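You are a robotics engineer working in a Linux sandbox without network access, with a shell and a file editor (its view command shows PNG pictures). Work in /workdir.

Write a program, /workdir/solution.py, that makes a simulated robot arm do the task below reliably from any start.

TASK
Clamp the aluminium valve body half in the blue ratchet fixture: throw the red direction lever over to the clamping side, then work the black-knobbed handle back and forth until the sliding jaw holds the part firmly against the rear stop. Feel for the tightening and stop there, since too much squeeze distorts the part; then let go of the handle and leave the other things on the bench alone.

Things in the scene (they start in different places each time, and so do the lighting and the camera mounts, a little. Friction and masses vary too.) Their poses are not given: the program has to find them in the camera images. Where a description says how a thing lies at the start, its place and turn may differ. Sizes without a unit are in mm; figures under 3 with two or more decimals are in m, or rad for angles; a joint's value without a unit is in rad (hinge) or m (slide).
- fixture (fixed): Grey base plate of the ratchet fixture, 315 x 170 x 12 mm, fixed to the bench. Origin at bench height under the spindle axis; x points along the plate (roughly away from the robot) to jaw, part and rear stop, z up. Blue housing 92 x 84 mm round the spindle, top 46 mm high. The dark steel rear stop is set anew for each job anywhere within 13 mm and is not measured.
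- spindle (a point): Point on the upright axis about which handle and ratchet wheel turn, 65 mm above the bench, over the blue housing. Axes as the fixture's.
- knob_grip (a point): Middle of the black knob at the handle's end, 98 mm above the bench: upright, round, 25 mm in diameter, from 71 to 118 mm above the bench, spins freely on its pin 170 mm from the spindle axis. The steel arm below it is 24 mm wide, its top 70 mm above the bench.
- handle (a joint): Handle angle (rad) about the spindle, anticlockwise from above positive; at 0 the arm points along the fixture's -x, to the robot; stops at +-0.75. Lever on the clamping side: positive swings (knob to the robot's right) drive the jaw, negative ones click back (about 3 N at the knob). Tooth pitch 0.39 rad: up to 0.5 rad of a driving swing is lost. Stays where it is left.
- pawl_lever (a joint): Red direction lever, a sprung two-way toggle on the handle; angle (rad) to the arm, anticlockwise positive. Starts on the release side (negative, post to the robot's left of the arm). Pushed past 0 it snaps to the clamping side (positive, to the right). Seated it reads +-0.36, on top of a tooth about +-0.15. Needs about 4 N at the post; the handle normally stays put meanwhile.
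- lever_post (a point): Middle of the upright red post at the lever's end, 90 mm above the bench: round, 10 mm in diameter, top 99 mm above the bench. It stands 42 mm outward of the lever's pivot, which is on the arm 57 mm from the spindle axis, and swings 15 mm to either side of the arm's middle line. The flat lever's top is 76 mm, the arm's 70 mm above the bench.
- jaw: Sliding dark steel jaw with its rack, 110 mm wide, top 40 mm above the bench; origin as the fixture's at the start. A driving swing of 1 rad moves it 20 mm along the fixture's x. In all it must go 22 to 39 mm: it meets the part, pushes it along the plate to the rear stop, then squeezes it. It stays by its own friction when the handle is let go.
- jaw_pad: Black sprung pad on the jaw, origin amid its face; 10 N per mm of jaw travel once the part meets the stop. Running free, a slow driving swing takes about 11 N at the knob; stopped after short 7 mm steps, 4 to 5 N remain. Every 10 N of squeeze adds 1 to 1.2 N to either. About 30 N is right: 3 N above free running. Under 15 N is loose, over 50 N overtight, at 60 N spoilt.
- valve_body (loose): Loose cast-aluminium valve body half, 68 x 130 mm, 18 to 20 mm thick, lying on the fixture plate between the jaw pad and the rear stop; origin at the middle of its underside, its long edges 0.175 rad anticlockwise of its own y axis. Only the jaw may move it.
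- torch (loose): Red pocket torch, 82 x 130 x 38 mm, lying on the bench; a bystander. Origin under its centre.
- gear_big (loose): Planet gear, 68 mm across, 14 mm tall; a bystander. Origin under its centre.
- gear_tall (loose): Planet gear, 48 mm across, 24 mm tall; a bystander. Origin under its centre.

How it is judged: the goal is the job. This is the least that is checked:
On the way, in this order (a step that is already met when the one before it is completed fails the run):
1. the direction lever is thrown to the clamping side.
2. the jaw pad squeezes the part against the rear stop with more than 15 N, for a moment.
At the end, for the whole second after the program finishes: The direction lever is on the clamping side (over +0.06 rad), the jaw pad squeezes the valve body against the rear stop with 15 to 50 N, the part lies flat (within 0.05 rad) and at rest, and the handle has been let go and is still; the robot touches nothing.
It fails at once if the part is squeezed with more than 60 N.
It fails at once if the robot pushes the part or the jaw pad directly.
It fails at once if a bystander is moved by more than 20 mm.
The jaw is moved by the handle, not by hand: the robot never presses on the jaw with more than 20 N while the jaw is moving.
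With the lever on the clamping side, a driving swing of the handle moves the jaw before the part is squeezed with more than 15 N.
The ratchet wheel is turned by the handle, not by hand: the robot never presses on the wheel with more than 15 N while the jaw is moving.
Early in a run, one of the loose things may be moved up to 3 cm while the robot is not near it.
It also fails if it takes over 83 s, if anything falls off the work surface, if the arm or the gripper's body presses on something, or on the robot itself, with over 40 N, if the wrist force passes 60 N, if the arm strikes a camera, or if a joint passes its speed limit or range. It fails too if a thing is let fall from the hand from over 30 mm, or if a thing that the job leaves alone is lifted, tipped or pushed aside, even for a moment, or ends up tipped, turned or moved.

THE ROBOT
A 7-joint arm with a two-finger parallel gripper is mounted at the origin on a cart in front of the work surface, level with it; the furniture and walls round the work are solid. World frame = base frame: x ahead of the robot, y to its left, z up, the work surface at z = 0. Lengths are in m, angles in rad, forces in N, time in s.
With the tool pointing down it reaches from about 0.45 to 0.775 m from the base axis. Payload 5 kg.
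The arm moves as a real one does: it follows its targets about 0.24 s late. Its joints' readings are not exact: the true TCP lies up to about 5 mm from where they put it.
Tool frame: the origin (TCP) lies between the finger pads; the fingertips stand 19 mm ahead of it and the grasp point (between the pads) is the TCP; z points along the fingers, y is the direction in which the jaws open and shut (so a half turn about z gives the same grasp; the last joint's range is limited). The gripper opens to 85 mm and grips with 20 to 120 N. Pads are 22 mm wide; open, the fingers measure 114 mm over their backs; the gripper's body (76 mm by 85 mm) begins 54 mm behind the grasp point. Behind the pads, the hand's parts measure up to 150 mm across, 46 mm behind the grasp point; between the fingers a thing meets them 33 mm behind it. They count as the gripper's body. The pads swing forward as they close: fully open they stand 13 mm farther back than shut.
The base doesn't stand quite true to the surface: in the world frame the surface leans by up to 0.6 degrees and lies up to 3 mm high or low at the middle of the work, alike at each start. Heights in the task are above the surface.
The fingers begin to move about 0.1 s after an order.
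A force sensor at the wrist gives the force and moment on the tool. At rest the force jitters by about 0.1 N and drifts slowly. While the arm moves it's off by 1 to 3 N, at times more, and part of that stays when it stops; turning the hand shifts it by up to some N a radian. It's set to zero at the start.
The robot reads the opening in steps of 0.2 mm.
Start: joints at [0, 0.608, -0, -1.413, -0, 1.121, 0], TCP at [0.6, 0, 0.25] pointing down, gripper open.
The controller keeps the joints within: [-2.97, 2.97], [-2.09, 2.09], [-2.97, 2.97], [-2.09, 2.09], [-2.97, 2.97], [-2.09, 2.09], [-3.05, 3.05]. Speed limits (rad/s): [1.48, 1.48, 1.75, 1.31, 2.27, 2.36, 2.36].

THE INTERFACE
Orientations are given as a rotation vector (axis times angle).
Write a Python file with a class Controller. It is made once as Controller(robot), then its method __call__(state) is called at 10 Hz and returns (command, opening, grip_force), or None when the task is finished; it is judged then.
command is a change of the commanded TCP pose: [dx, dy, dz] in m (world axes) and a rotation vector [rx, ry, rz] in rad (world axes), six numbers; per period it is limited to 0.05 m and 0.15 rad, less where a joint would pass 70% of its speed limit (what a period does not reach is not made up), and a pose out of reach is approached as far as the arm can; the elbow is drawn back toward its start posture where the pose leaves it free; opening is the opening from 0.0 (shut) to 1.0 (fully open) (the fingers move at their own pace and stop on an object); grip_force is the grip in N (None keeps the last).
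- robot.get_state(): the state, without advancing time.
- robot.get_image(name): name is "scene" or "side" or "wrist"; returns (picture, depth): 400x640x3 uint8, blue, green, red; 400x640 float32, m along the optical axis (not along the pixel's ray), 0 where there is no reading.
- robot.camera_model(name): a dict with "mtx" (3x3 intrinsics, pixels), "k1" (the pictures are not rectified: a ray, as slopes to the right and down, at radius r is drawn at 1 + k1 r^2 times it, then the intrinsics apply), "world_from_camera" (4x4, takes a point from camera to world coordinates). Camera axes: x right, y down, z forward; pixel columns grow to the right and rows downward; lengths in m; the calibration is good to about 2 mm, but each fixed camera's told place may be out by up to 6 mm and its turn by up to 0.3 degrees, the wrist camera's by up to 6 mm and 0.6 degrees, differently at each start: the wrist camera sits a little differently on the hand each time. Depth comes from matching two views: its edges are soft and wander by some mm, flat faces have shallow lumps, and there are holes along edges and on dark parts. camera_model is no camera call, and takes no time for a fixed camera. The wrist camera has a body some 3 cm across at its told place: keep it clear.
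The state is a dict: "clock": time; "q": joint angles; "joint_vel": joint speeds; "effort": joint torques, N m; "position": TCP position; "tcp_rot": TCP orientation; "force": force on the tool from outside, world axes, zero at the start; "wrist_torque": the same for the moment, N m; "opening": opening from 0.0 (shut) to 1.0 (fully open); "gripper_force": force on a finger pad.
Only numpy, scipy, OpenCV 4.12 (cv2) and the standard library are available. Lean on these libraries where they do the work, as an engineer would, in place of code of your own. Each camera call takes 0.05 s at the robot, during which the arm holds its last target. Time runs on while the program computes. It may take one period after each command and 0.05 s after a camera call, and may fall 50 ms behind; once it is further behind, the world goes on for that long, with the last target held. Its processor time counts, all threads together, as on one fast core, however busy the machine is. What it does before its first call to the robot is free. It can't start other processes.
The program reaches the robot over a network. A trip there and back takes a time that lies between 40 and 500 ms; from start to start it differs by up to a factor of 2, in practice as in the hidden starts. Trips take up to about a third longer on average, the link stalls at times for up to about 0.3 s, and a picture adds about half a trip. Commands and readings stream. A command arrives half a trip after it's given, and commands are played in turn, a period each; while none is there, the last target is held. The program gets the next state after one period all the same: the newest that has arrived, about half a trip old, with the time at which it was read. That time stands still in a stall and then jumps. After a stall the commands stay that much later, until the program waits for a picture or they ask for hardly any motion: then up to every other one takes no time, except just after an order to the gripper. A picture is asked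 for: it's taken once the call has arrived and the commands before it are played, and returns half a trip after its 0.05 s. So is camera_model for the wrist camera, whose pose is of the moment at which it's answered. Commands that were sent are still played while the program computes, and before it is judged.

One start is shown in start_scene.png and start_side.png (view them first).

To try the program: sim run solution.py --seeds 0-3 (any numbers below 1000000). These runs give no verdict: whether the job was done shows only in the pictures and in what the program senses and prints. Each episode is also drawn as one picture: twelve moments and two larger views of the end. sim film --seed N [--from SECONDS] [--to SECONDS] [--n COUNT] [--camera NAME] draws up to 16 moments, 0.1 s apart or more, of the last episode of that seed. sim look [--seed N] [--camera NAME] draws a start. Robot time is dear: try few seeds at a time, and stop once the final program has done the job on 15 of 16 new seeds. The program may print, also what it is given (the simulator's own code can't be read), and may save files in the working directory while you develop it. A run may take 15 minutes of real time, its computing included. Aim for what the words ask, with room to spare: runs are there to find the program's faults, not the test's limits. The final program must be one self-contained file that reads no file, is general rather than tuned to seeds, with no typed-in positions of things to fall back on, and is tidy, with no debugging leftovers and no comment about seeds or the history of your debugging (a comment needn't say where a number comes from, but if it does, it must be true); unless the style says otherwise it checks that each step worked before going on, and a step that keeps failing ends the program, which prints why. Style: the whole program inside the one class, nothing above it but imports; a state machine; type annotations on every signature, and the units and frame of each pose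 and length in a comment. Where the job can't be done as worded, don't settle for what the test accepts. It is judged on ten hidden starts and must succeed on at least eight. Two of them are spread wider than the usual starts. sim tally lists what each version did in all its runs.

View /workdir/start_scene.png

View /workdir/start_side.png

```bash
cd /workdir; ls -la; sim --help; sim run --help; sim look --help; sim film --help; nproc; python3 -V
```

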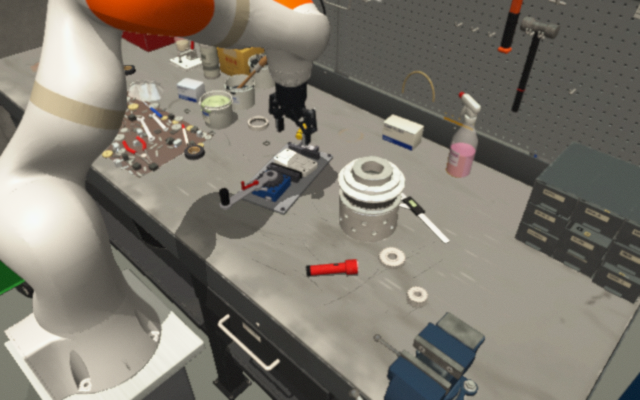

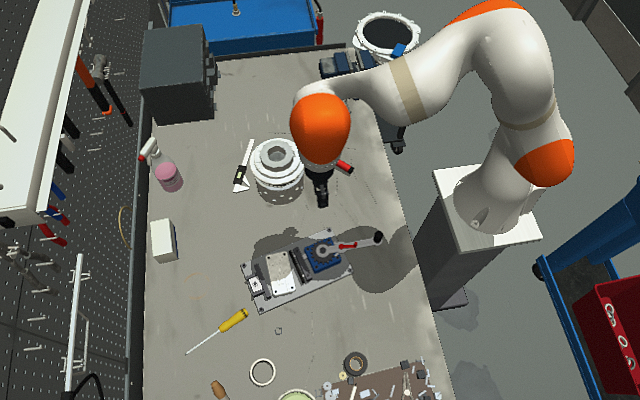

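```text
total 808
drwxr-xr-x  3 agent agent   4096 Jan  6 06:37 .
drwxr-xr-x 23 root  root    4096 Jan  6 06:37 ..
drwxr-xr-x  2 agent agent   4096 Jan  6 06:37 pics
-rw-r--r--  1 agent agent 368565 Jan  1  1970 start_scene.png
-rw-r--r--  1 agent agent 442469 Jan  1  1970 start_side.png
usage: sim [-h] {run,look,film,tally} ...

positional arguments:
  {run,look,film,tally}

options:
  -h, --help            show this help message and exit
usage: sim run [-h] [--seeds SEEDS] [--film] program

positional arguments:
  program

options:
  -h, --help     show this help message and exit
  --seeds SEEDS
  --film
usage: sim look [-h] [--seed SEED] [--camera CAMERA]

options:
  -h, --help       show this help message and exit
  --seed SEED
  --camera CAMERA
usage: sim film [-h] [--seed SEED] [--from START] [--to STOP] [--n N]
                [--camera CAMERA]

options:
  -h, --help       show this help message and exit
  --seed SEED
  --from START
  --to STOP
  --n N
  --camera CAMERA
4
Python 3.13.15
```

```bash
cd /workdir; sim look --seed 1 --camera wrist; sim look --seed 2; ls pics; python3 -c "import matplotlib; print('mpl')"; python3 -c "import cv2,scipy;print(cv2.__version__,scipy.__version__)"
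mkdir -p data
cat > grab.py <<'E'
import numpy as np, pickle, time, os
class Controller:
    def __init__(s, robot):
        s.r=robot
    def __call__(s, st):
        d={'st':st}
        for n in ['scene','side','wrist']:
            t=s.r.get_state()['clock']
            d[n]=(s.r.get_image(n), s.r.camera_model(n))
            print(n,t,s.r.get_state()['clock'],d[n][1])
        print(st)
        k=len(os.listdir('/workdir/data'))
        pickle.dump(d,open('/workdir/data/g%d_%d.pkl'%(k,os.getpid()),'wb'))
        return None
E
sim run grab.py --seeds 0-0; ls data
```

```text
picture: /workdir/pics/look_1.png
picture: /workdir/pics/look_2.png
look_1.png
look_2.png
4.12.0 1.16.1
seed 0: ran (1.73 s)
  peaks (forces smoothed over 0.04 s; joint_speed as a share of its limit): {'wrist_N': 0.03, 'joint_speed': 0.0}
  printed:
    scene 0.0 0.1 {'mtx': array([[494.73643302,   0.        , 321.7566856 ],
           [  0.        , 494.73643302, 202.39131469],
           [  0.        ,   0.        ,   1.        ]]), 'k1': 0.03027963748959129, 'world_from_camera': array([[ 0.67113591, -0.50546087,  0.54229687, -0.14418479],
           [-0.74099266, -0.43517996,  0.51141792, -0.77185528],
           [-0.02250502, -0.74506893, -0.66660769,  0.9555856 ],
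           [ 0.        ,  0.        ,  0.        ,  1.        ]])}
    side 0.1 0.225 {'mtx': array([[407.93708397,   0.        , 316.07871302],
           [  0.        , 407.93708397, 192.37723187],
           [  0.        ,   0.        ,   1.        ]]), 'k1': -0.08691649754491663, 'world_from_camera': array([[-0.98421703,  0.15732   , -0.08103861,  0.67532172],
           [ 0.17677856,  0.85297912, -0.49109669,  0.54371026],
           [-0.00813509, -0.49767162, -0.86732738,  1.23432196],
           [ 0.        ,  0.        ,  0.        ,  1.        ]])}
    wrist 0.225 0.4083 {'mtx': array([[446.01147819,   0.        , 314.32244615],
           [  0.        , 446.01147819, 200.36142943],
           [  0.        ,   0.        ,   1.        ]]), 'k1': 0.002474387287211591, 'world_from_camera': array([[ 4.02440701e-04, -9.56050667e-01, -2.93201227e-01,
             6.74406846e-01],
           [-9.99999905e-01, -4.33442611e-04,  4.07652966e-05,
             1.03251327e-02],
           [-1.66059594e-04,  2.93201183e-01, -9.56050751e-01,
             3.73350920e-01],
           [ 0.00000000e+00,  0.00000000e+00,  0.00000000e+00,
             1.00000000e+00]])}
    {'clock': 0.0, 'q': array([-2.51928987e-05,  6.07786121e-01,  4.81511518e-05, -1.41319007e+00,
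           -2.05049663e-07,  1.12053477e+00,  4.74397477e-05]), 'joint_vel': array([-0.00151077, -0.00052758, -0.00216697,  0.00011902,  0.00125   ,
            0.00275999,  0.00027859]), 'effort': array([ 1.87395189e-03, -5.82906637e+01, -4.04640360e-01,  2.38404058e+01,
           -6.28646838e-01,  1.75142665e-02,  4.35311973e-02]), 'position': array([6.00012059e-01, 1.15649387e-05, 2.50332998e-01]), 'tcp_rot': array([-3.14156534e+00,  5.18618585e-05, -1.28320470e-04]), 'force': array([0., 0., 0.]), 'wrist_torque': array([-0.00321296, -0.00207826, -0.0048328 ]), 'gripper_force': 0.0, 'opening': 1.0009484777517563}
1 run
g0_894.pkl
Traceback (most recent call last):
  File "<string>", line 1, in <module>
    import matplotlib; print('mpl')
    ^^^^^^^^^^^^^^^^^
ModuleNotFoundError: No module named 'matplotlib'
```

View /workdir/pics/look_1.png

View /workdir/pics/look_2.png

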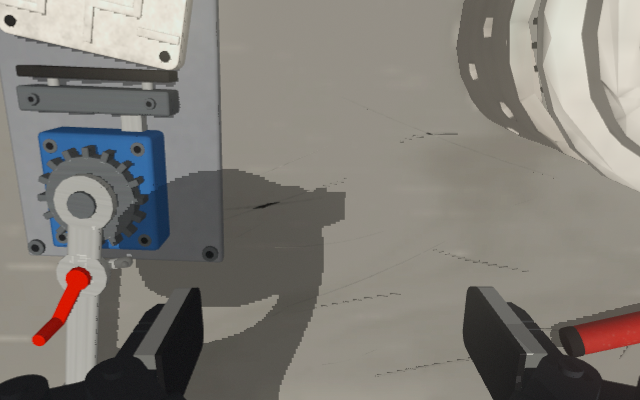

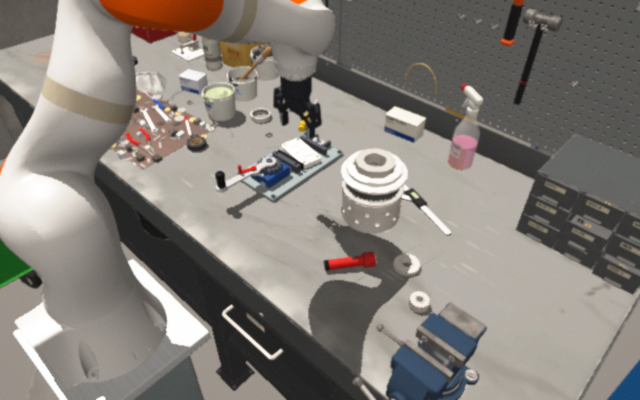

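```bash
cd /workdir; sed -i '/print/d' grab.py; sim run grab.py --seeds 1-5; ls data
cat > v.py <<'E'
import pickle,glob,numpy as np,cv2
def cloud(im,dep,m):
    K=m['mtx'];v,u=np.mgrid[:400,:640]
    p=cv2.undistortPoints(np.stack([u,v],-1).reshape(-1,1,2).astype(np.float32),K,np.array([m['k1'],0,0,0])).reshape(400,640,2)
    P=np.dstack([p*dep[...,None],dep]);T=m['world_from_camera']
    return P@T[:3,:3].T+T[:3,3]
if __name__=='__main__':
  rows=[]
  for f in sorted(glob.glob('data/g*.pkl')):
    d=pickle.load(open(f,'rb'))
    (im,dep),m=d['side'];P=cloud(im,dep,m)
    hsv=cv2.cvtColor(im,cv2.COLOR_BGR2HSV)
    b=(hsv[...,0]>98)&(hsv[...,0]<118)&(hsv[...,1]>120)&(dep>0)&(P[...,2]>.02)&(P[...,2]<.07)&(P[...,0]>.4)&(P[...,0]<.9)&(abs(P[...,1])<.35)
    print(f,b.sum(),np.median(P[b],0))
    z=cv2.applyColorMap(np.clip(P[...,2]/.13*255,0,255).astype(np.uint8),cv2.COLORMAP_JET);z[dep==0]=0
    rows.append(np.hstack([cv2.resize(im[180:340,200:440],None,fx=2,fy=2),cv2.resize(z[180:340,200:440],None,fx=2,fy=2),cv2.resize(d['wrist'][0][0],(512,320))]))
  cv2.imwrite('o.png',np.vstack(rows))
E
python3 v.py
```

View /workdir/o.png

```text
seed 1: ran (1.99 s, 0.16 s of it while the program computed)
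  peaks (forces smoothed over 0.04 s; joint_speed as a share of its limit): {'wrist_N': 0.03, 'joint_speed': 0.0}
seed 2: ran (1.89 s, 0.07 s of it while the program computed)
  peaks (forces smoothed over 0.04 s; joint_speed as a share of its limit): {'wrist_N': 0.03, 'joint_speed': 0.0}
seed 3: ran (1.84 s)
  peaks (forces smoothed over 0.04 s; joint_speed as a share of its limit): {'wrist_N': 0.03, 'joint_speed': 0.0}
seed 4: ran (1.89 s)
  peaks (forces smoothed over 0.04 s; joint_speed as a share of its limit): {'wrist_N': 0.03, 'joint_speed': 0.0}
seed 5: ran (1.98 s)
  peaks (forces smoothed over 0.04 s; joint_speed as a share of its limit): {'wrist_N': 0.03, 'joint_speed': 0.0}
5 run
g0_894.pkl
g1_933.pkl
g2_930.pkl
g3_932.pkl
g4_934.pkl
g5_964.pkl
data/g0_894.pkl 319 [0.61472047 0.05063117 0.0404777 ]
data/g1_933.pkl 343 [0.59422057 0.20046078 0.04555583]
data/g2_930.pkl 337 [0.63268165 0.17583536 0.04458248]
data/g3_932.pkl 337 [0.62594561 0.11048904 0.04682419]
data/g4_934.pkl 264 [0.64681128 0.05141198 0.0442338 ]
data/g5_964.pkl 337 [0.63963118 0.1318792  0.04877098]
```

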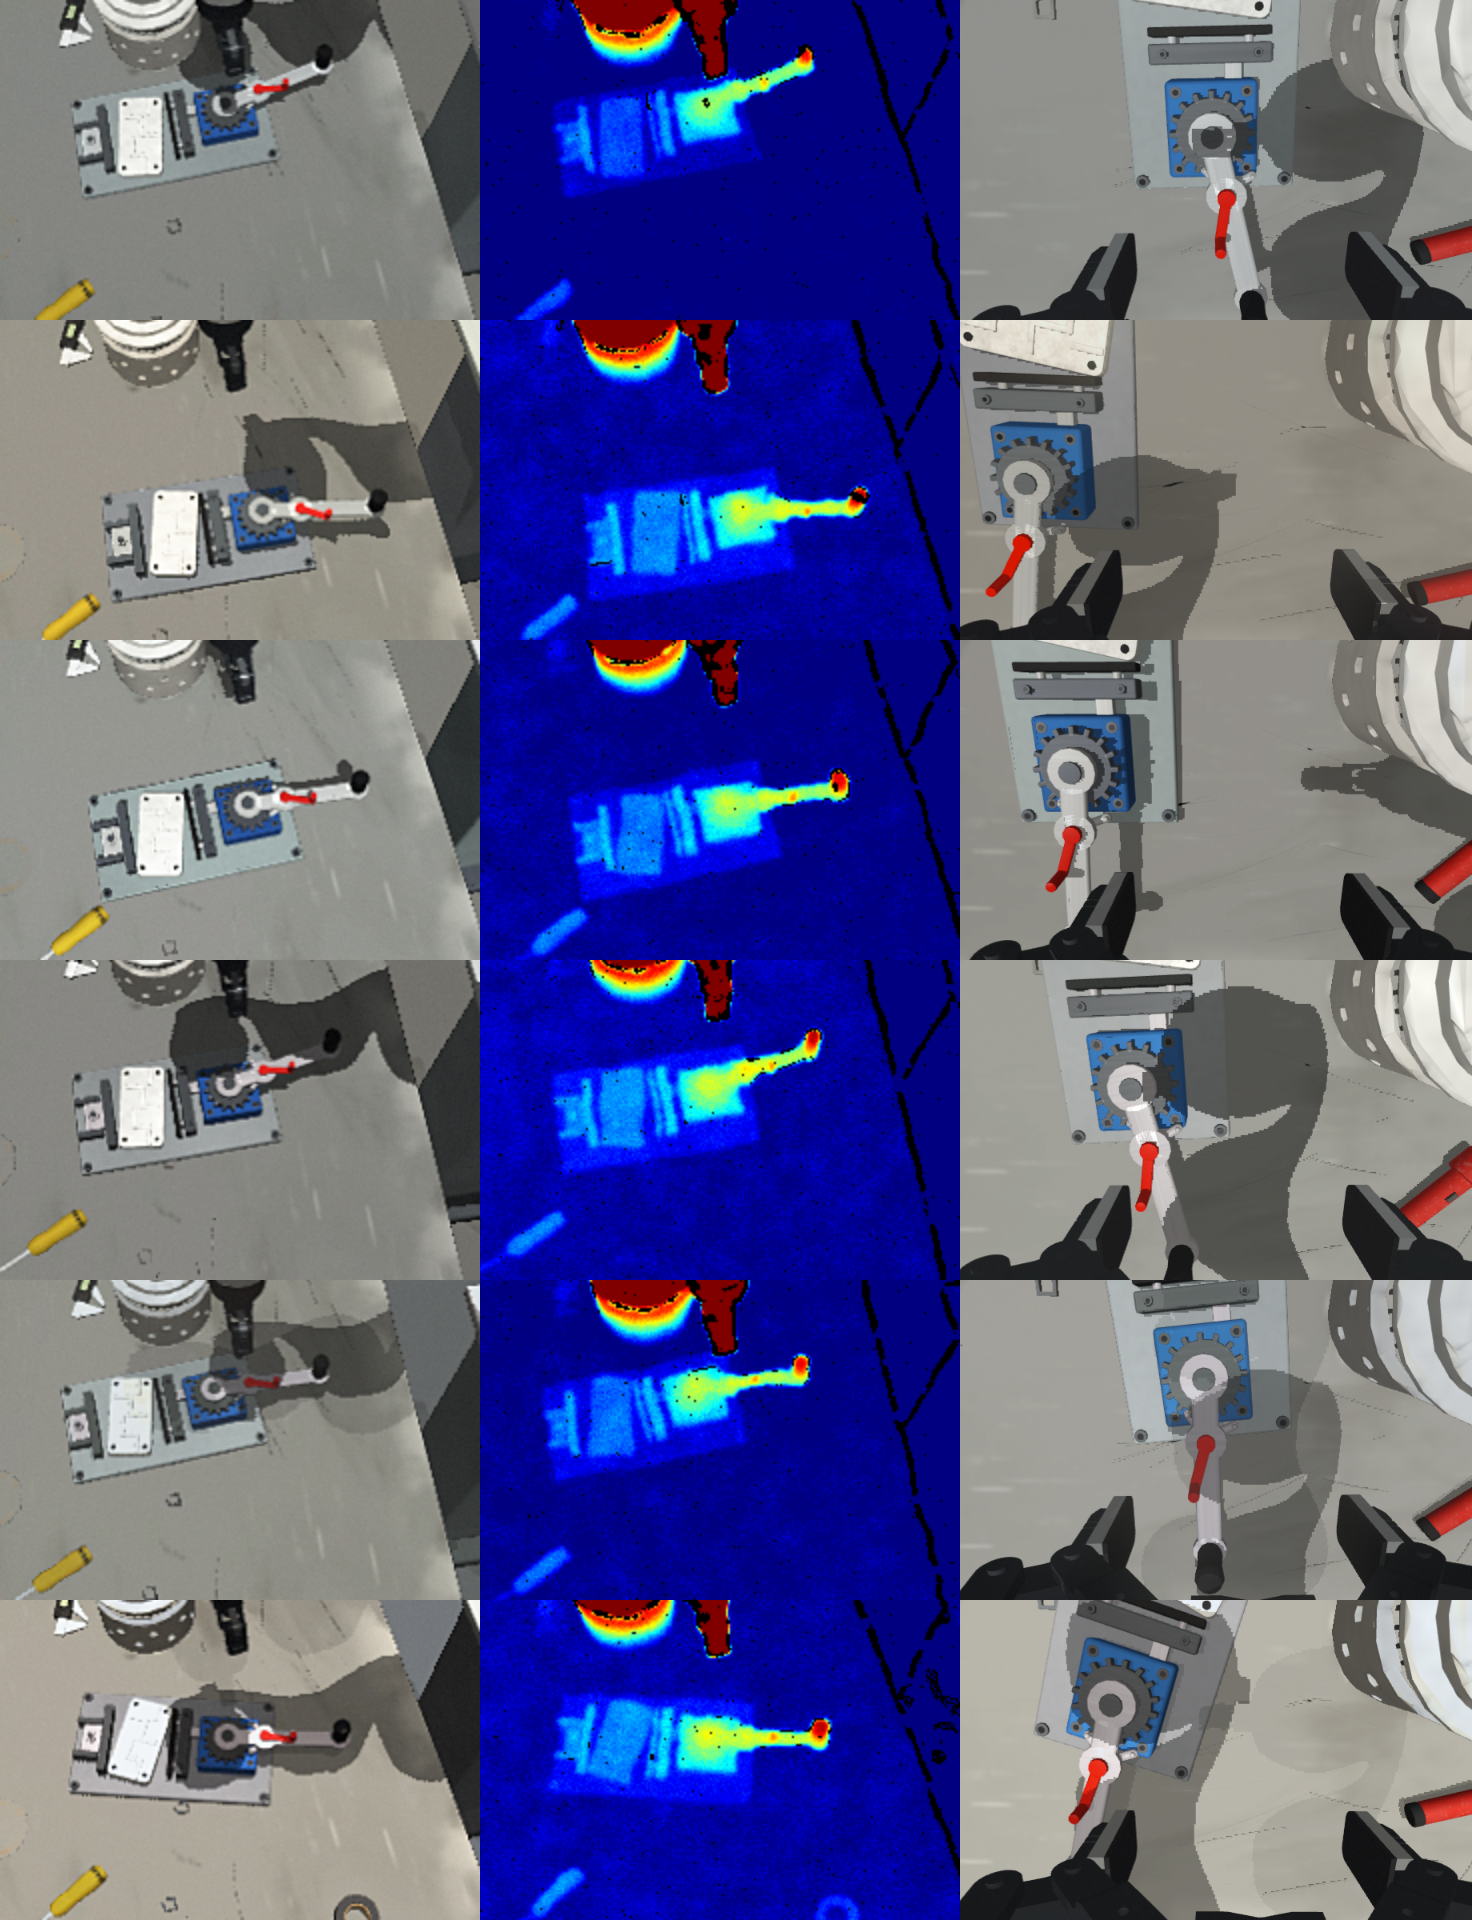

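```bash
cd /workdir; cat > v2.py <<'E'
from v import *
from scipy.spatial.transform import Rotation as R
np.set_printoptions(precision=4,suppress=True)
rows=[]
for f in sorted(glob.glob('data/g*.pkl')):
    d=pickle.load(open(f,'rb'));st=d['st']
    (im,dep),m=d['wrist']
    H=np.eye(4);H[:3,:3]=R.from_rotvec(st['tcp_rot']).as_matrix();H[:3,3]=st['position']
    X=np.linalg.inv(H)@m['world_from_camera']
    print(X[:3,3],R.from_matrix(X[:3,:3]).as_rotvec(),m['mtx'][[0,0,1],[0,2,2]],m['k1'])
    im=im.copy()
    g=(255*(im/255.)**.6).astype(np.uint8)
    for sx in(-1,1):
      for sy in(-1,1):
        p=np.linalg.inv(X)@[sx*.011,sy*.0425,.006,1];u=m['mtx']@(p[:3]/p[2]);cv2.circle(g,(int(u[0]),int(u[1])),1,(0,255,0),-1)
    z=cv2.applyColorMap(np.clip((dep-.1)/.1*255,0,255).astype(np.uint8),cv2.COLORMAP_JET);z[dep==0]=0
    rows.append(np.hstack([cv2.resize(a[260:400,s],None,fx=2.5,fy=2.5) for a in (g,z) for s in (slice(100,240),slice(420,560))]))
cv2.imwrite('o.png',np.vstack(rows[:5]))
E
python3 v2.py
```

View /workdir/o.png

```text
[ 0.0744 -0.0103 -0.123 ] [-0.2336 -0.2337  1.5577] [446.0115 314.3224 200.3614] 0.002474387287211591
[ 0.0744 -0.0103 -0.1231] [-0.2334 -0.2336  1.5578] [446.0115 314.3224 200.3614] 0.002474387287211591
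[ 0.0744 -0.0103 -0.123 ] [-0.2334 -0.2336  1.5578] [446.0115 314.3224 200.3614] 0.002474387287211591
[ 0.0744 -0.0103 -0.123 ] [-0.2335 -0.2336  1.5577] [446.0115 314.3224 200.3614] 0.002474387287211591
[ 0.0744 -0.0103 -0.123 ] [-0.2335 -0.2336  1.5578] [446.0115 314.3224 200.3614] 0.002474387287211591
[ 0.0744 -0.0103 -0.123 ] [-0.2335 -0.2336  1.5578] [446.0115 314.3224 200.3614] 0.002474387287211591
```

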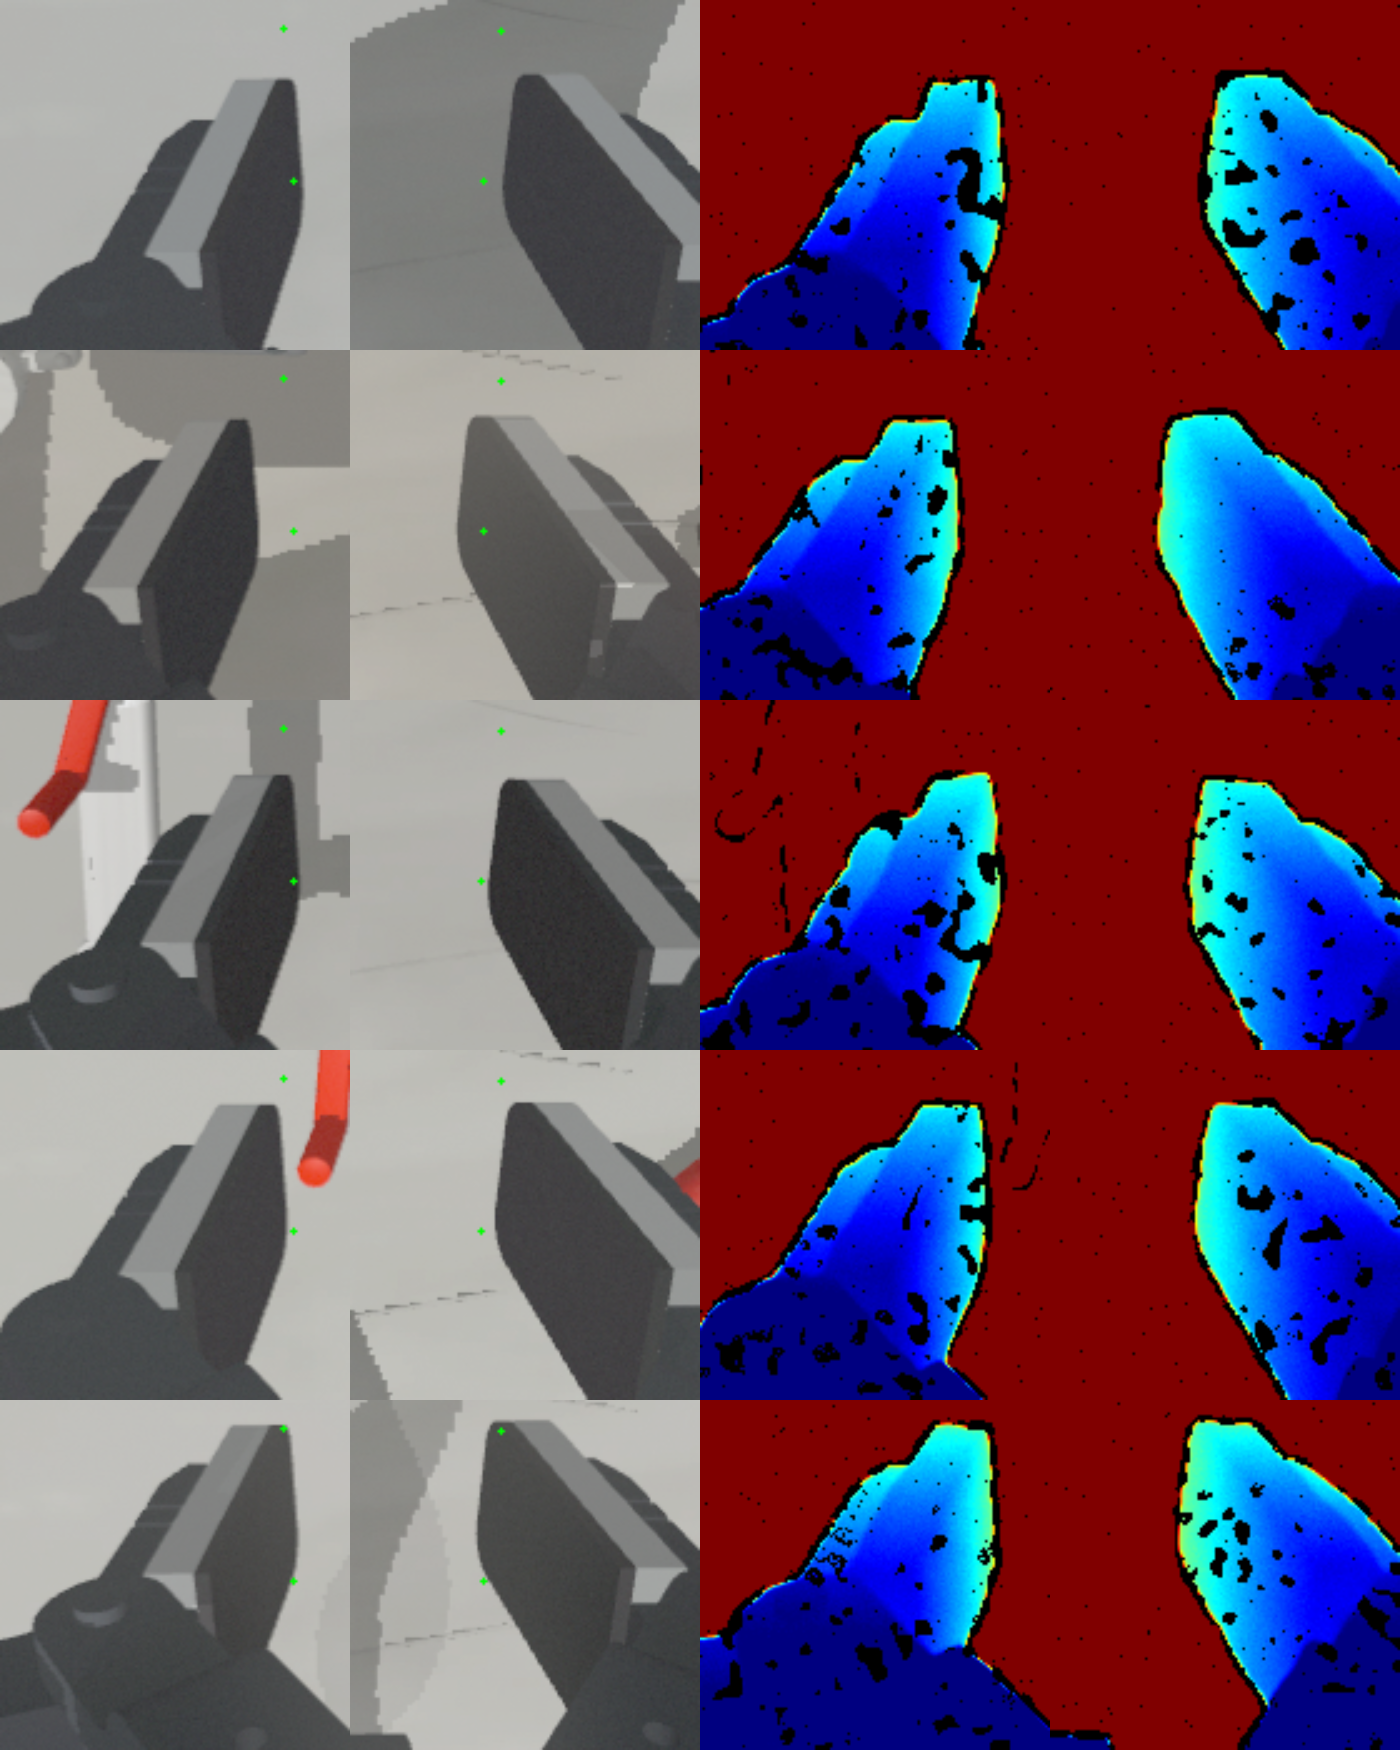

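```bash
cd /workdir; cat > v3.py <<'E'
from v import *
from scipy.spatial.transform import Rotation as R
np.set_printoptions(precision=1,suppress=True)
rows=[]
for f in sorted(glob.glob('data/g*.pkl')):
    d=pickle.load(open(f,'rb'));st=d['st']
    (im,dep),m=d['wrist']
    H=np.eye(4);H[:3,:3]=R.from_rotvec(st['tcp_rot']).as_matrix();H[:3,3]=st['position']
    X=np.linalg.inv(H)@m['world_from_camera']
    P=cloud(im,dep,dict(m,world_from_camera=X))*1000
    near=((dep>0)&(dep<.19)).astype(np.uint8)
    sm=(cv2.dilate(dep,np.ones((3,3)))-cv2.erode(dep,np.ones((3,3))))<.004
    Q=P[(near>0)&sm]
    pan=np.zeros((300,1400,3),np.uint8)
    for q in Q:
        cv2.circle(pan,(int(400+q[1]*5),int(150-q[0]*5)),0,(255,255,255) if q[2]>-25 else (90,90,90))
        cv2.circle(pan,(int(950+300*(q[1]>0)+q[0]*5),int(230+q[2]*5)),0,(255,255,255))
    rows.append(pan)
    out=[]
    for s in(-1,1):
        A=Q[(Q[:,1]*s>30)&(Q[:,1]*s<60)&(Q[:,2]>-22)]
        xf=np.percentile(A[:,0],90)
        inner=A[(A[:,0]<xf-5)&(A[:,0]>xf-17)]
        y=np.median(inner[:,1]);front=A[(s*(A[:,1]-y)>2)&(s*(A[:,1]-y)<6)&(A[:,0]>xf-4)]
        out+= [np.median(front[:,0]),y,np.percentile(A[:,2],99)]
    out=np.array(out);print(out,(out[:3]+out[3:])/2,out[4]-out[1])
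cv2.imwrite('o.png',np.vstack(rows[:4]))
E
python3 v3.py
```

View /workdir/o.png

```text
[  7.2 -40.7  -2.5   7.7  44.5   1.4] [ 7.5  1.9 -0.6] 85.17589473178836
[  8.  -46.9   0.4   8.5  38.6   2.2] [ 8.2 -4.1  1.3] 85.52711576554151
[  6.2 -42.    1.4   6.   43.4   3. ] [6.1 0.7 2.2] 85.32619474700167
[ 10.7 -42.6  -1.1  10.8  43.    1.5] [10.8  0.2  0.2] 85.58184600206005
[ 11.4 -42.7   4.6  12.   42.6   7.4] [11.7 -0.   6. ] 85.25118526174765
[ 14.9 -41.3   3.2  14.5  43.9   5.3] [14.7  1.3  4.2] 85.22075135595347
```

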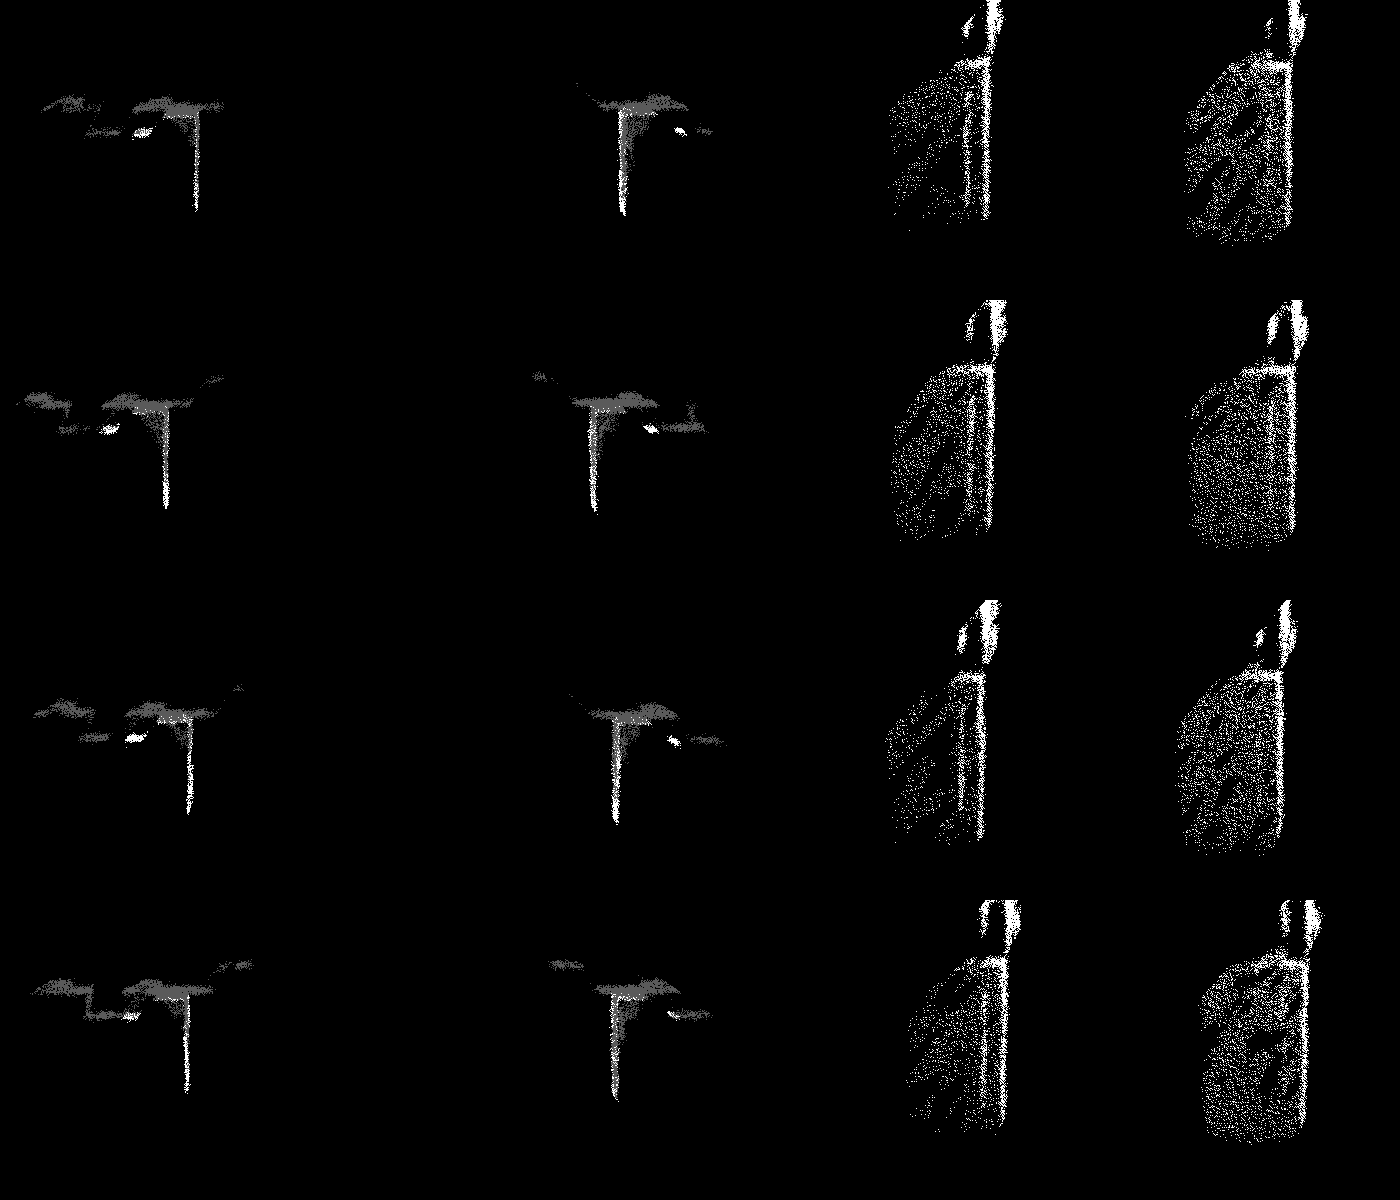

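```bash
cd /workdir; cat > v4.py <<'E'
from v import *
rows=[]
for f in sorted(glob.glob('data/g*.pkl'))[:4]:
    d=pickle.load(open(f,'rb'))
    H=np.zeros((600,500),np.float32);C=np.zeros((600,500,3),np.uint8)
    for n in ('scene','side','wrist'):
      (im,dep),m=d[n];P=cloud(im,dep,m)
      k=(dep>0)&(P[...,0]>.3)&(P[...,0]<.9)&(abs(P[...,1])<.45)&(P[...,2]<.235)
      for p,c in zip(P[k],im[k]):
        i,j=int((.45-p[1])/.0015),int((p[0]-.3)/.0015)
        H[i,j]=max(H[i,j],p[2])
    H=cv2.dilate(H,np.ones((2,2)))
    t=(H>.09)&(np.arange(600)[:,None]>310);ii,jj=np.nonzero(t);print(np.percentile(.45-ii*.0015,[1,99]),np.percentile(.3+jj*.0015,[1,99]),np.percentile(H[t],[20,50,95]))
    rows.append(cv2.applyColorMap(np.clip(H/.2*255,0,255).astype(np.uint8),cv2.COLORMAP_JET)[:,:400])
cv2.imwrite('o.png',np.hstack(rows))
E
python3 v4.py
```

View /workdir/o.png

```text
[-0.2655 -0.027 ] [0.4335 0.7785] [0.15782739 0.17646247 0.19899769]
[-0.27  -0.048] [0.5025 0.7845] [0.15953816 0.17665808 0.1960512 ]
[-0.2595 -0.0555] [0.482025 0.7845  ] [0.15858722 0.17629395 0.19534083]
[-0.291375 -0.051   ] [0.5025 0.783 ] [0.16004355 0.1785921  0.19943231]
```

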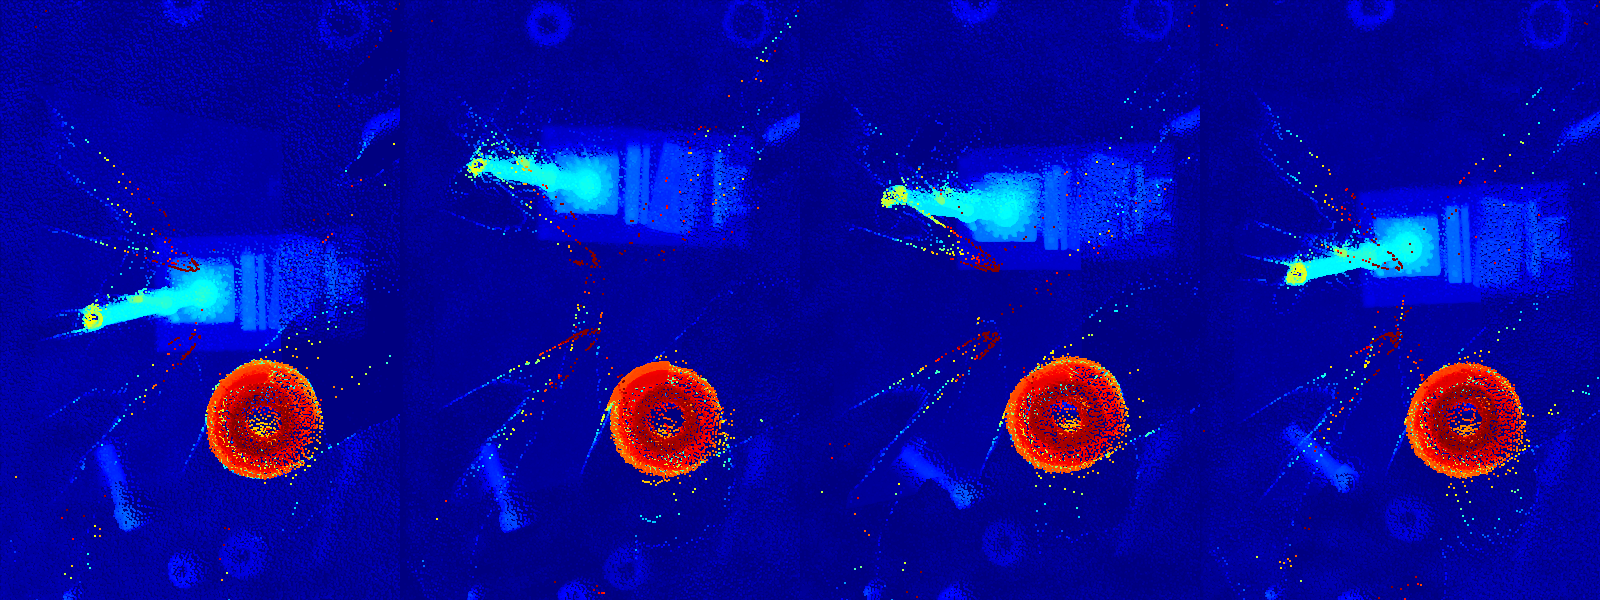

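```bash
cd /workdir; cat > exp.py <<'E'
import numpy as np, cv2, pickle, os
from scipy.spatial.transform import Rotation as R
class Controller:
    def __init__(s, robot):
        s.r=robot; s.log=[]; s.pics=[]; s.tag=''; s.g=s.main(); s.open=1.0; s.off=np.zeros(3); s.phi=0; s.rays={}
    def __call__(s, st):
        s.st=st
        if not s.log: s.p=st['position'].copy(); s.R=R.from_rotvec(st['tcp_rot'])
        try: p,Rn=next(s.g)
        except StopIteration:
            pickle.dump(dict(log=s.log,pics=s.pics,geo=s.geo),open('/workdir/data/e_%d_%d.pkl'%(s.geo['c'][0]*1000,s.geo['c'][1]*1000),'wb'));return None
        c=np.r_[p-s.p,(Rn*s.R.inv()).as_rotvec()]; s.p=p.copy(); s.R=Rn
        s.log.append((s.tag,st,s.p,s.phi))
        return c,s.open,60.
    def down(s,yaw): return R.from_euler('z',yaw)*R.from_rotvec([np.pi,0,0])
    def move(s,p,Rn=None,v=.2):
        p0=s.p.copy();R0=s.R;Rn=R0 if Rn is None else Rn;w=(Rn*R0.inv()).as_rotvec();p=np.array(p)
        n=max(2,int(np.ceil(15*max(np.linalg.norm(p-p0)/v,np.linalg.norm(w)/1.))))
        for i in range(1,n+1):
            u=i/n;u=u*u*(3-2*u);yield p0+u*(p-p0),R.from_rotvec(u*w)*R0
    def wait(s,n):
        for i in range(n): yield s.p,s.R
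    def look(s,n):
        im,dep=s.r.get_image(n);m=s.r.camera_model(n);s.pics.append((s.tag,n,im,dep,m,s.r.get_state()))
        v,u=np.mgrid[:400,:640];K=m['mtx'];d=np.dstack([(u-K[0,2])/K[0,0],(v-K[1,2])/K[1,1]]);x=d
        for i in range(3): x=d/(1+m['k1']*(x*x).sum(2,keepdims=True))
        T=m['world_from_camera'];ray=np.dstack([x,np.ones_like(dep)])@T[:3,:3].T
        return cv2.cvtColor(im,cv2.COLOR_BGR2HSV),dep,T[:3,3]+s.off,ray
    def main(s):
        hsv,dep,o,ray=s.look('side');P=o+ray*dep[...,None]
        b=(hsv[...,0]>98)&(hsv[...,0]<118)&(hsv[...,1]>120)&(dep>0)&(P[...,2]>.02)&(P[...,2]<.07)&(P[...,0]>.4)&(P[...,0]<.8)&(abs(P[...,1])<.35)
        c=np.median(P[b],0)
        red=((hsv[...,0]<8)|(hsv[...,0]>172))&(hsv[...,1]>140)&(P[...,2]>.055)&(P[...,2]<.12)&(np.linalg.norm(P[...,:2]-c[:2],axis=2)<.14)
        d=c-np.median(P[red],0);yaw=np.arctan2(d[1],d[0])
        s.tag='view'
        yield from s.move([c[0]-.06*np.cos(yaw),c[1]-.06*np.sin(yaw),.28],s.down(yaw));yield from s.wait(5)
        hsv,dep,o,ray=s.look('wrist');P=o+ray*dep[...,None];st=s.r.get_state()
        Rt=R.from_rotvec(st['tcp_rot']).as_matrix()
        sm=(cv2.dilate(dep,np.ones((3,3)))-cv2.erode(dep,np.ones((3,3))))<.004
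        Q=(P[(dep>0)&(dep<.19)&sm]-st['position'])@Rt*1000;out=[]
        for g in(-1,1):
            A=Q[(Q[:,1]*g>30)&(Q[:,1]*g<60)&(Q[:,2]>-22)];xf=np.percentile(A[:,0],90)
            inner=A[(A[:,0]<xf-5)&(A[:,0]>xf-17)]
            y=np.median(inner[:,1]);front=A[(g*(A[:,1]-y)>2)&(g*(A[:,1]-y)<6)&(A[:,0]>xf-4)]
            out+=[[np.median(front[:,0]),y,np.percentile(A[:,2],99)]]
        e=(np.mean(out,0)-[11,0,3.5])/1000;s.off=-Rt@e;P+=s.off;o=o+s.off
        b=(hsv[...,0]>98)&(hsv[...,0]<118)&(hsv[...,1]>120)&(dep>0)&(np.linalg.norm(P[...,:2]-c[:2],axis=2)<.1)
        zt=np.median(P[b][:,2]);b&=P[...,2]>zt-.004
        r=ray[b];xy=o[:2]+r[:,:2]*((zt-o[2])/r[:,2:])
        (cx,cy),wh,a=cv2.minAreaRect((xy*1000).astype(np.float32));c=np.array([cx,cy])/1000;fy=(np.radians(a)+np.pi/4)%(np.pi/2)-np.pi/4
        z0=zt-.046;h=P[...,2]-z0;D=c-P[...,:2];rad=np.linalg.norm(D,axis=2);ang=np.arctan2(D[...,1],D[...,0])
        arm=(dep>0)&(h>.062)&(h<.08)&(rad>.11)&(rad<.15)&(abs(ang-fy)<.9);a=np.median(ang[arm])
        red=((hsv[...,0]<8)|(hsv[...,0]>172))&(hsv[...,1]>140)&(h>.092)&(h<.11)&(rad<.12)
        post=np.median(P[red],0);kn=(h>.11)&(h<.13)&(abs(rad-.17)<.02)&(abs(ang-a)<.2)
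        u=-np.array([np.cos(a),np.sin(a)]);t=np.array([-u[1],u[0]])
        print('e',e,'c',c,wh,'yaw',fy,'z0',z0,'handle',a-fy,'post',(post[:2]-c)@u,(post[:2]-c)@t,post[2]-z0,'knob',np.median(rad[kn]),np.median(ang[kn])-fy,np.median(h[kn]),'arm',np.median(h[arm]))
        s.geo=dict(c=c,fy=fy,z0=z0,a=a,off=s.off)
        viewp,viewR=s.p,s.R
        fx=np.array([np.cos(fy),np.sin(fy)]);jawp=np.r_[c+.055*fx,z0+.17]
        s.tag='jaw';yield from s.move(jawp,s.down(fy));yield from s.wait(5);s.look('wrist')
        s.open=.55;s.tag='lever';half=.55*.0425
        b=c+.098*u
        yield from s.move(np.r_[b-.012*t,z0+.15],s.down(a));yield from s.wait(2)
        yield from s.move(np.r_[b-.012*t,z0+.1],v=.1);yield from s.wait(3)
        s.tag='push';yield from s.move(np.r_[b+(half+.003)*t,z0+.1],v=.04);yield from s.wait(5)
        s.tag='up';yield from s.move(np.r_[b+.012*t,z0+.1],v=.1);yield from s.move(np.r_[b+.012*t,z0+.16])
        k=c+.17*u
        yield from s.move(np.r_[k,z0+.16],s.down(fy));yield from s.wait(4);s.look('wrist')
        s.tag='knob';yield from s.move(np.r_[k,z0+.102],v=.1);yield from s.wait(8)
        s.f0=s.st['force'].copy();s.geo['f0']=s.f0
        s.tag='grip';s.open=0.;yield from s.wait(12)
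        s.phi=a-fy;s.rad=.17;s.z=z0+.102
        def step(d):
            s.phi+=d;u=-np.array([np.cos(s.phi+fy),np.sin(s.phi+fy)]);f=s.st['force']-s.f0
            s.rad+=np.clip(f[:2]@u*2e-5,-3e-4,3e-4)
            s.ft=-f[:2]@np.array([-u[1],u[0]])
            return np.r_[c+s.rad*u,s.z],s.R
        base=None
        for n in range(3):
            s.tag='back'
            while s.phi>-.68: yield step(-min(.06,s.phi+.6801))
            for i in range(6): yield step(0)
            s.tag='drive';F=[];stop=False
            while s.phi<.68:
                yield step(.002/.17);F.append(s.ft)
                if base and np.mean(F[-3:])>base+3.5: stop=True;break
            if base is None: base=np.median(F[-40:])
            s.tag='hold'
            for i in range(12): yield step(0)
            if stop:break
        s.tag='rel';s.open=.7;yield from s.wait(10)
        yield from s.move(s.p+[0,0,.07]);s.tag='jaw2'
        yield from s.move(jawp+np.r_[.025*fx,0]);yield from s.wait(5);s.look('wrist')
E
sim run exp.py --seeds 0-1; ls data pics
```

```text
seed 0: ran (64.4 s, 0.32 s of it while the program computed)
  peaks (forces smoothed over 0.04 s; joint_speed as a share of its limit): {'wrist_N': 1.27, 'joint_speed': 0.48}
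  printed:
    numpy/_core/fromnumeric.py:3860: RuntimeWarning: Mean of empty slice.
      return _methods._mean(a, axis=axis, dtype=dtype,
    numpy/_core/_methods.py:144: RuntimeWarning: invalid value encountered in scalar divide
      ret = ret.dtype.type(ret / rcount)
    e [-0.00352412  0.00190317 -0.00418104] c [0.43928497 0.06995475] (103.68855285644531, 463.48394775390625) yaw -0.3293237040800543 z0 -0.00012403212160277954 handle -0.03668092875301343 post -0.09045221834349577 0.03515768229773555 0.09818580353038119 knob nan nan nan arm 0.07739245024610082
seed 1: ran (43.78 s, 0.15 s of it while the program computed)
  peaks (forces smoothed over 0.04 s; joint_speed as a share of its limit): {'wrist_N': 19.94, 'joint_speed': 0.48}
  printed:
    e [-0.00284157 -0.00408439 -0.00220674] c [0.58304913 0.17068114] (81.97227478027344, 90.0870361328125) yaw -0.03858134787003209 z0 2.1201745998809807e-05 handle -0.1348054044590993 post 0.09552908963321421 -0.01526564953100063 0.09781333397022707 knob 0.16641236092584089 -0.14246164733739447 0.11687047458221256 arm 0.06962041498587618
seed 0 drawn, picture: /workdir/pics/film_8_0.png
seed 1 drawn, picture: /workdir/pics/film_8_1.png
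2 run
data:
e_439_69.pkl
e_583_170.pkl
g0_894.pkl
g1_933.pkl
g2_930.pkl
g3_932.pkl
g4_934.pkl
g5_964.pkl

pics:
film_8_0.png
film_8_1.png
look_1.png
look_2.png
```

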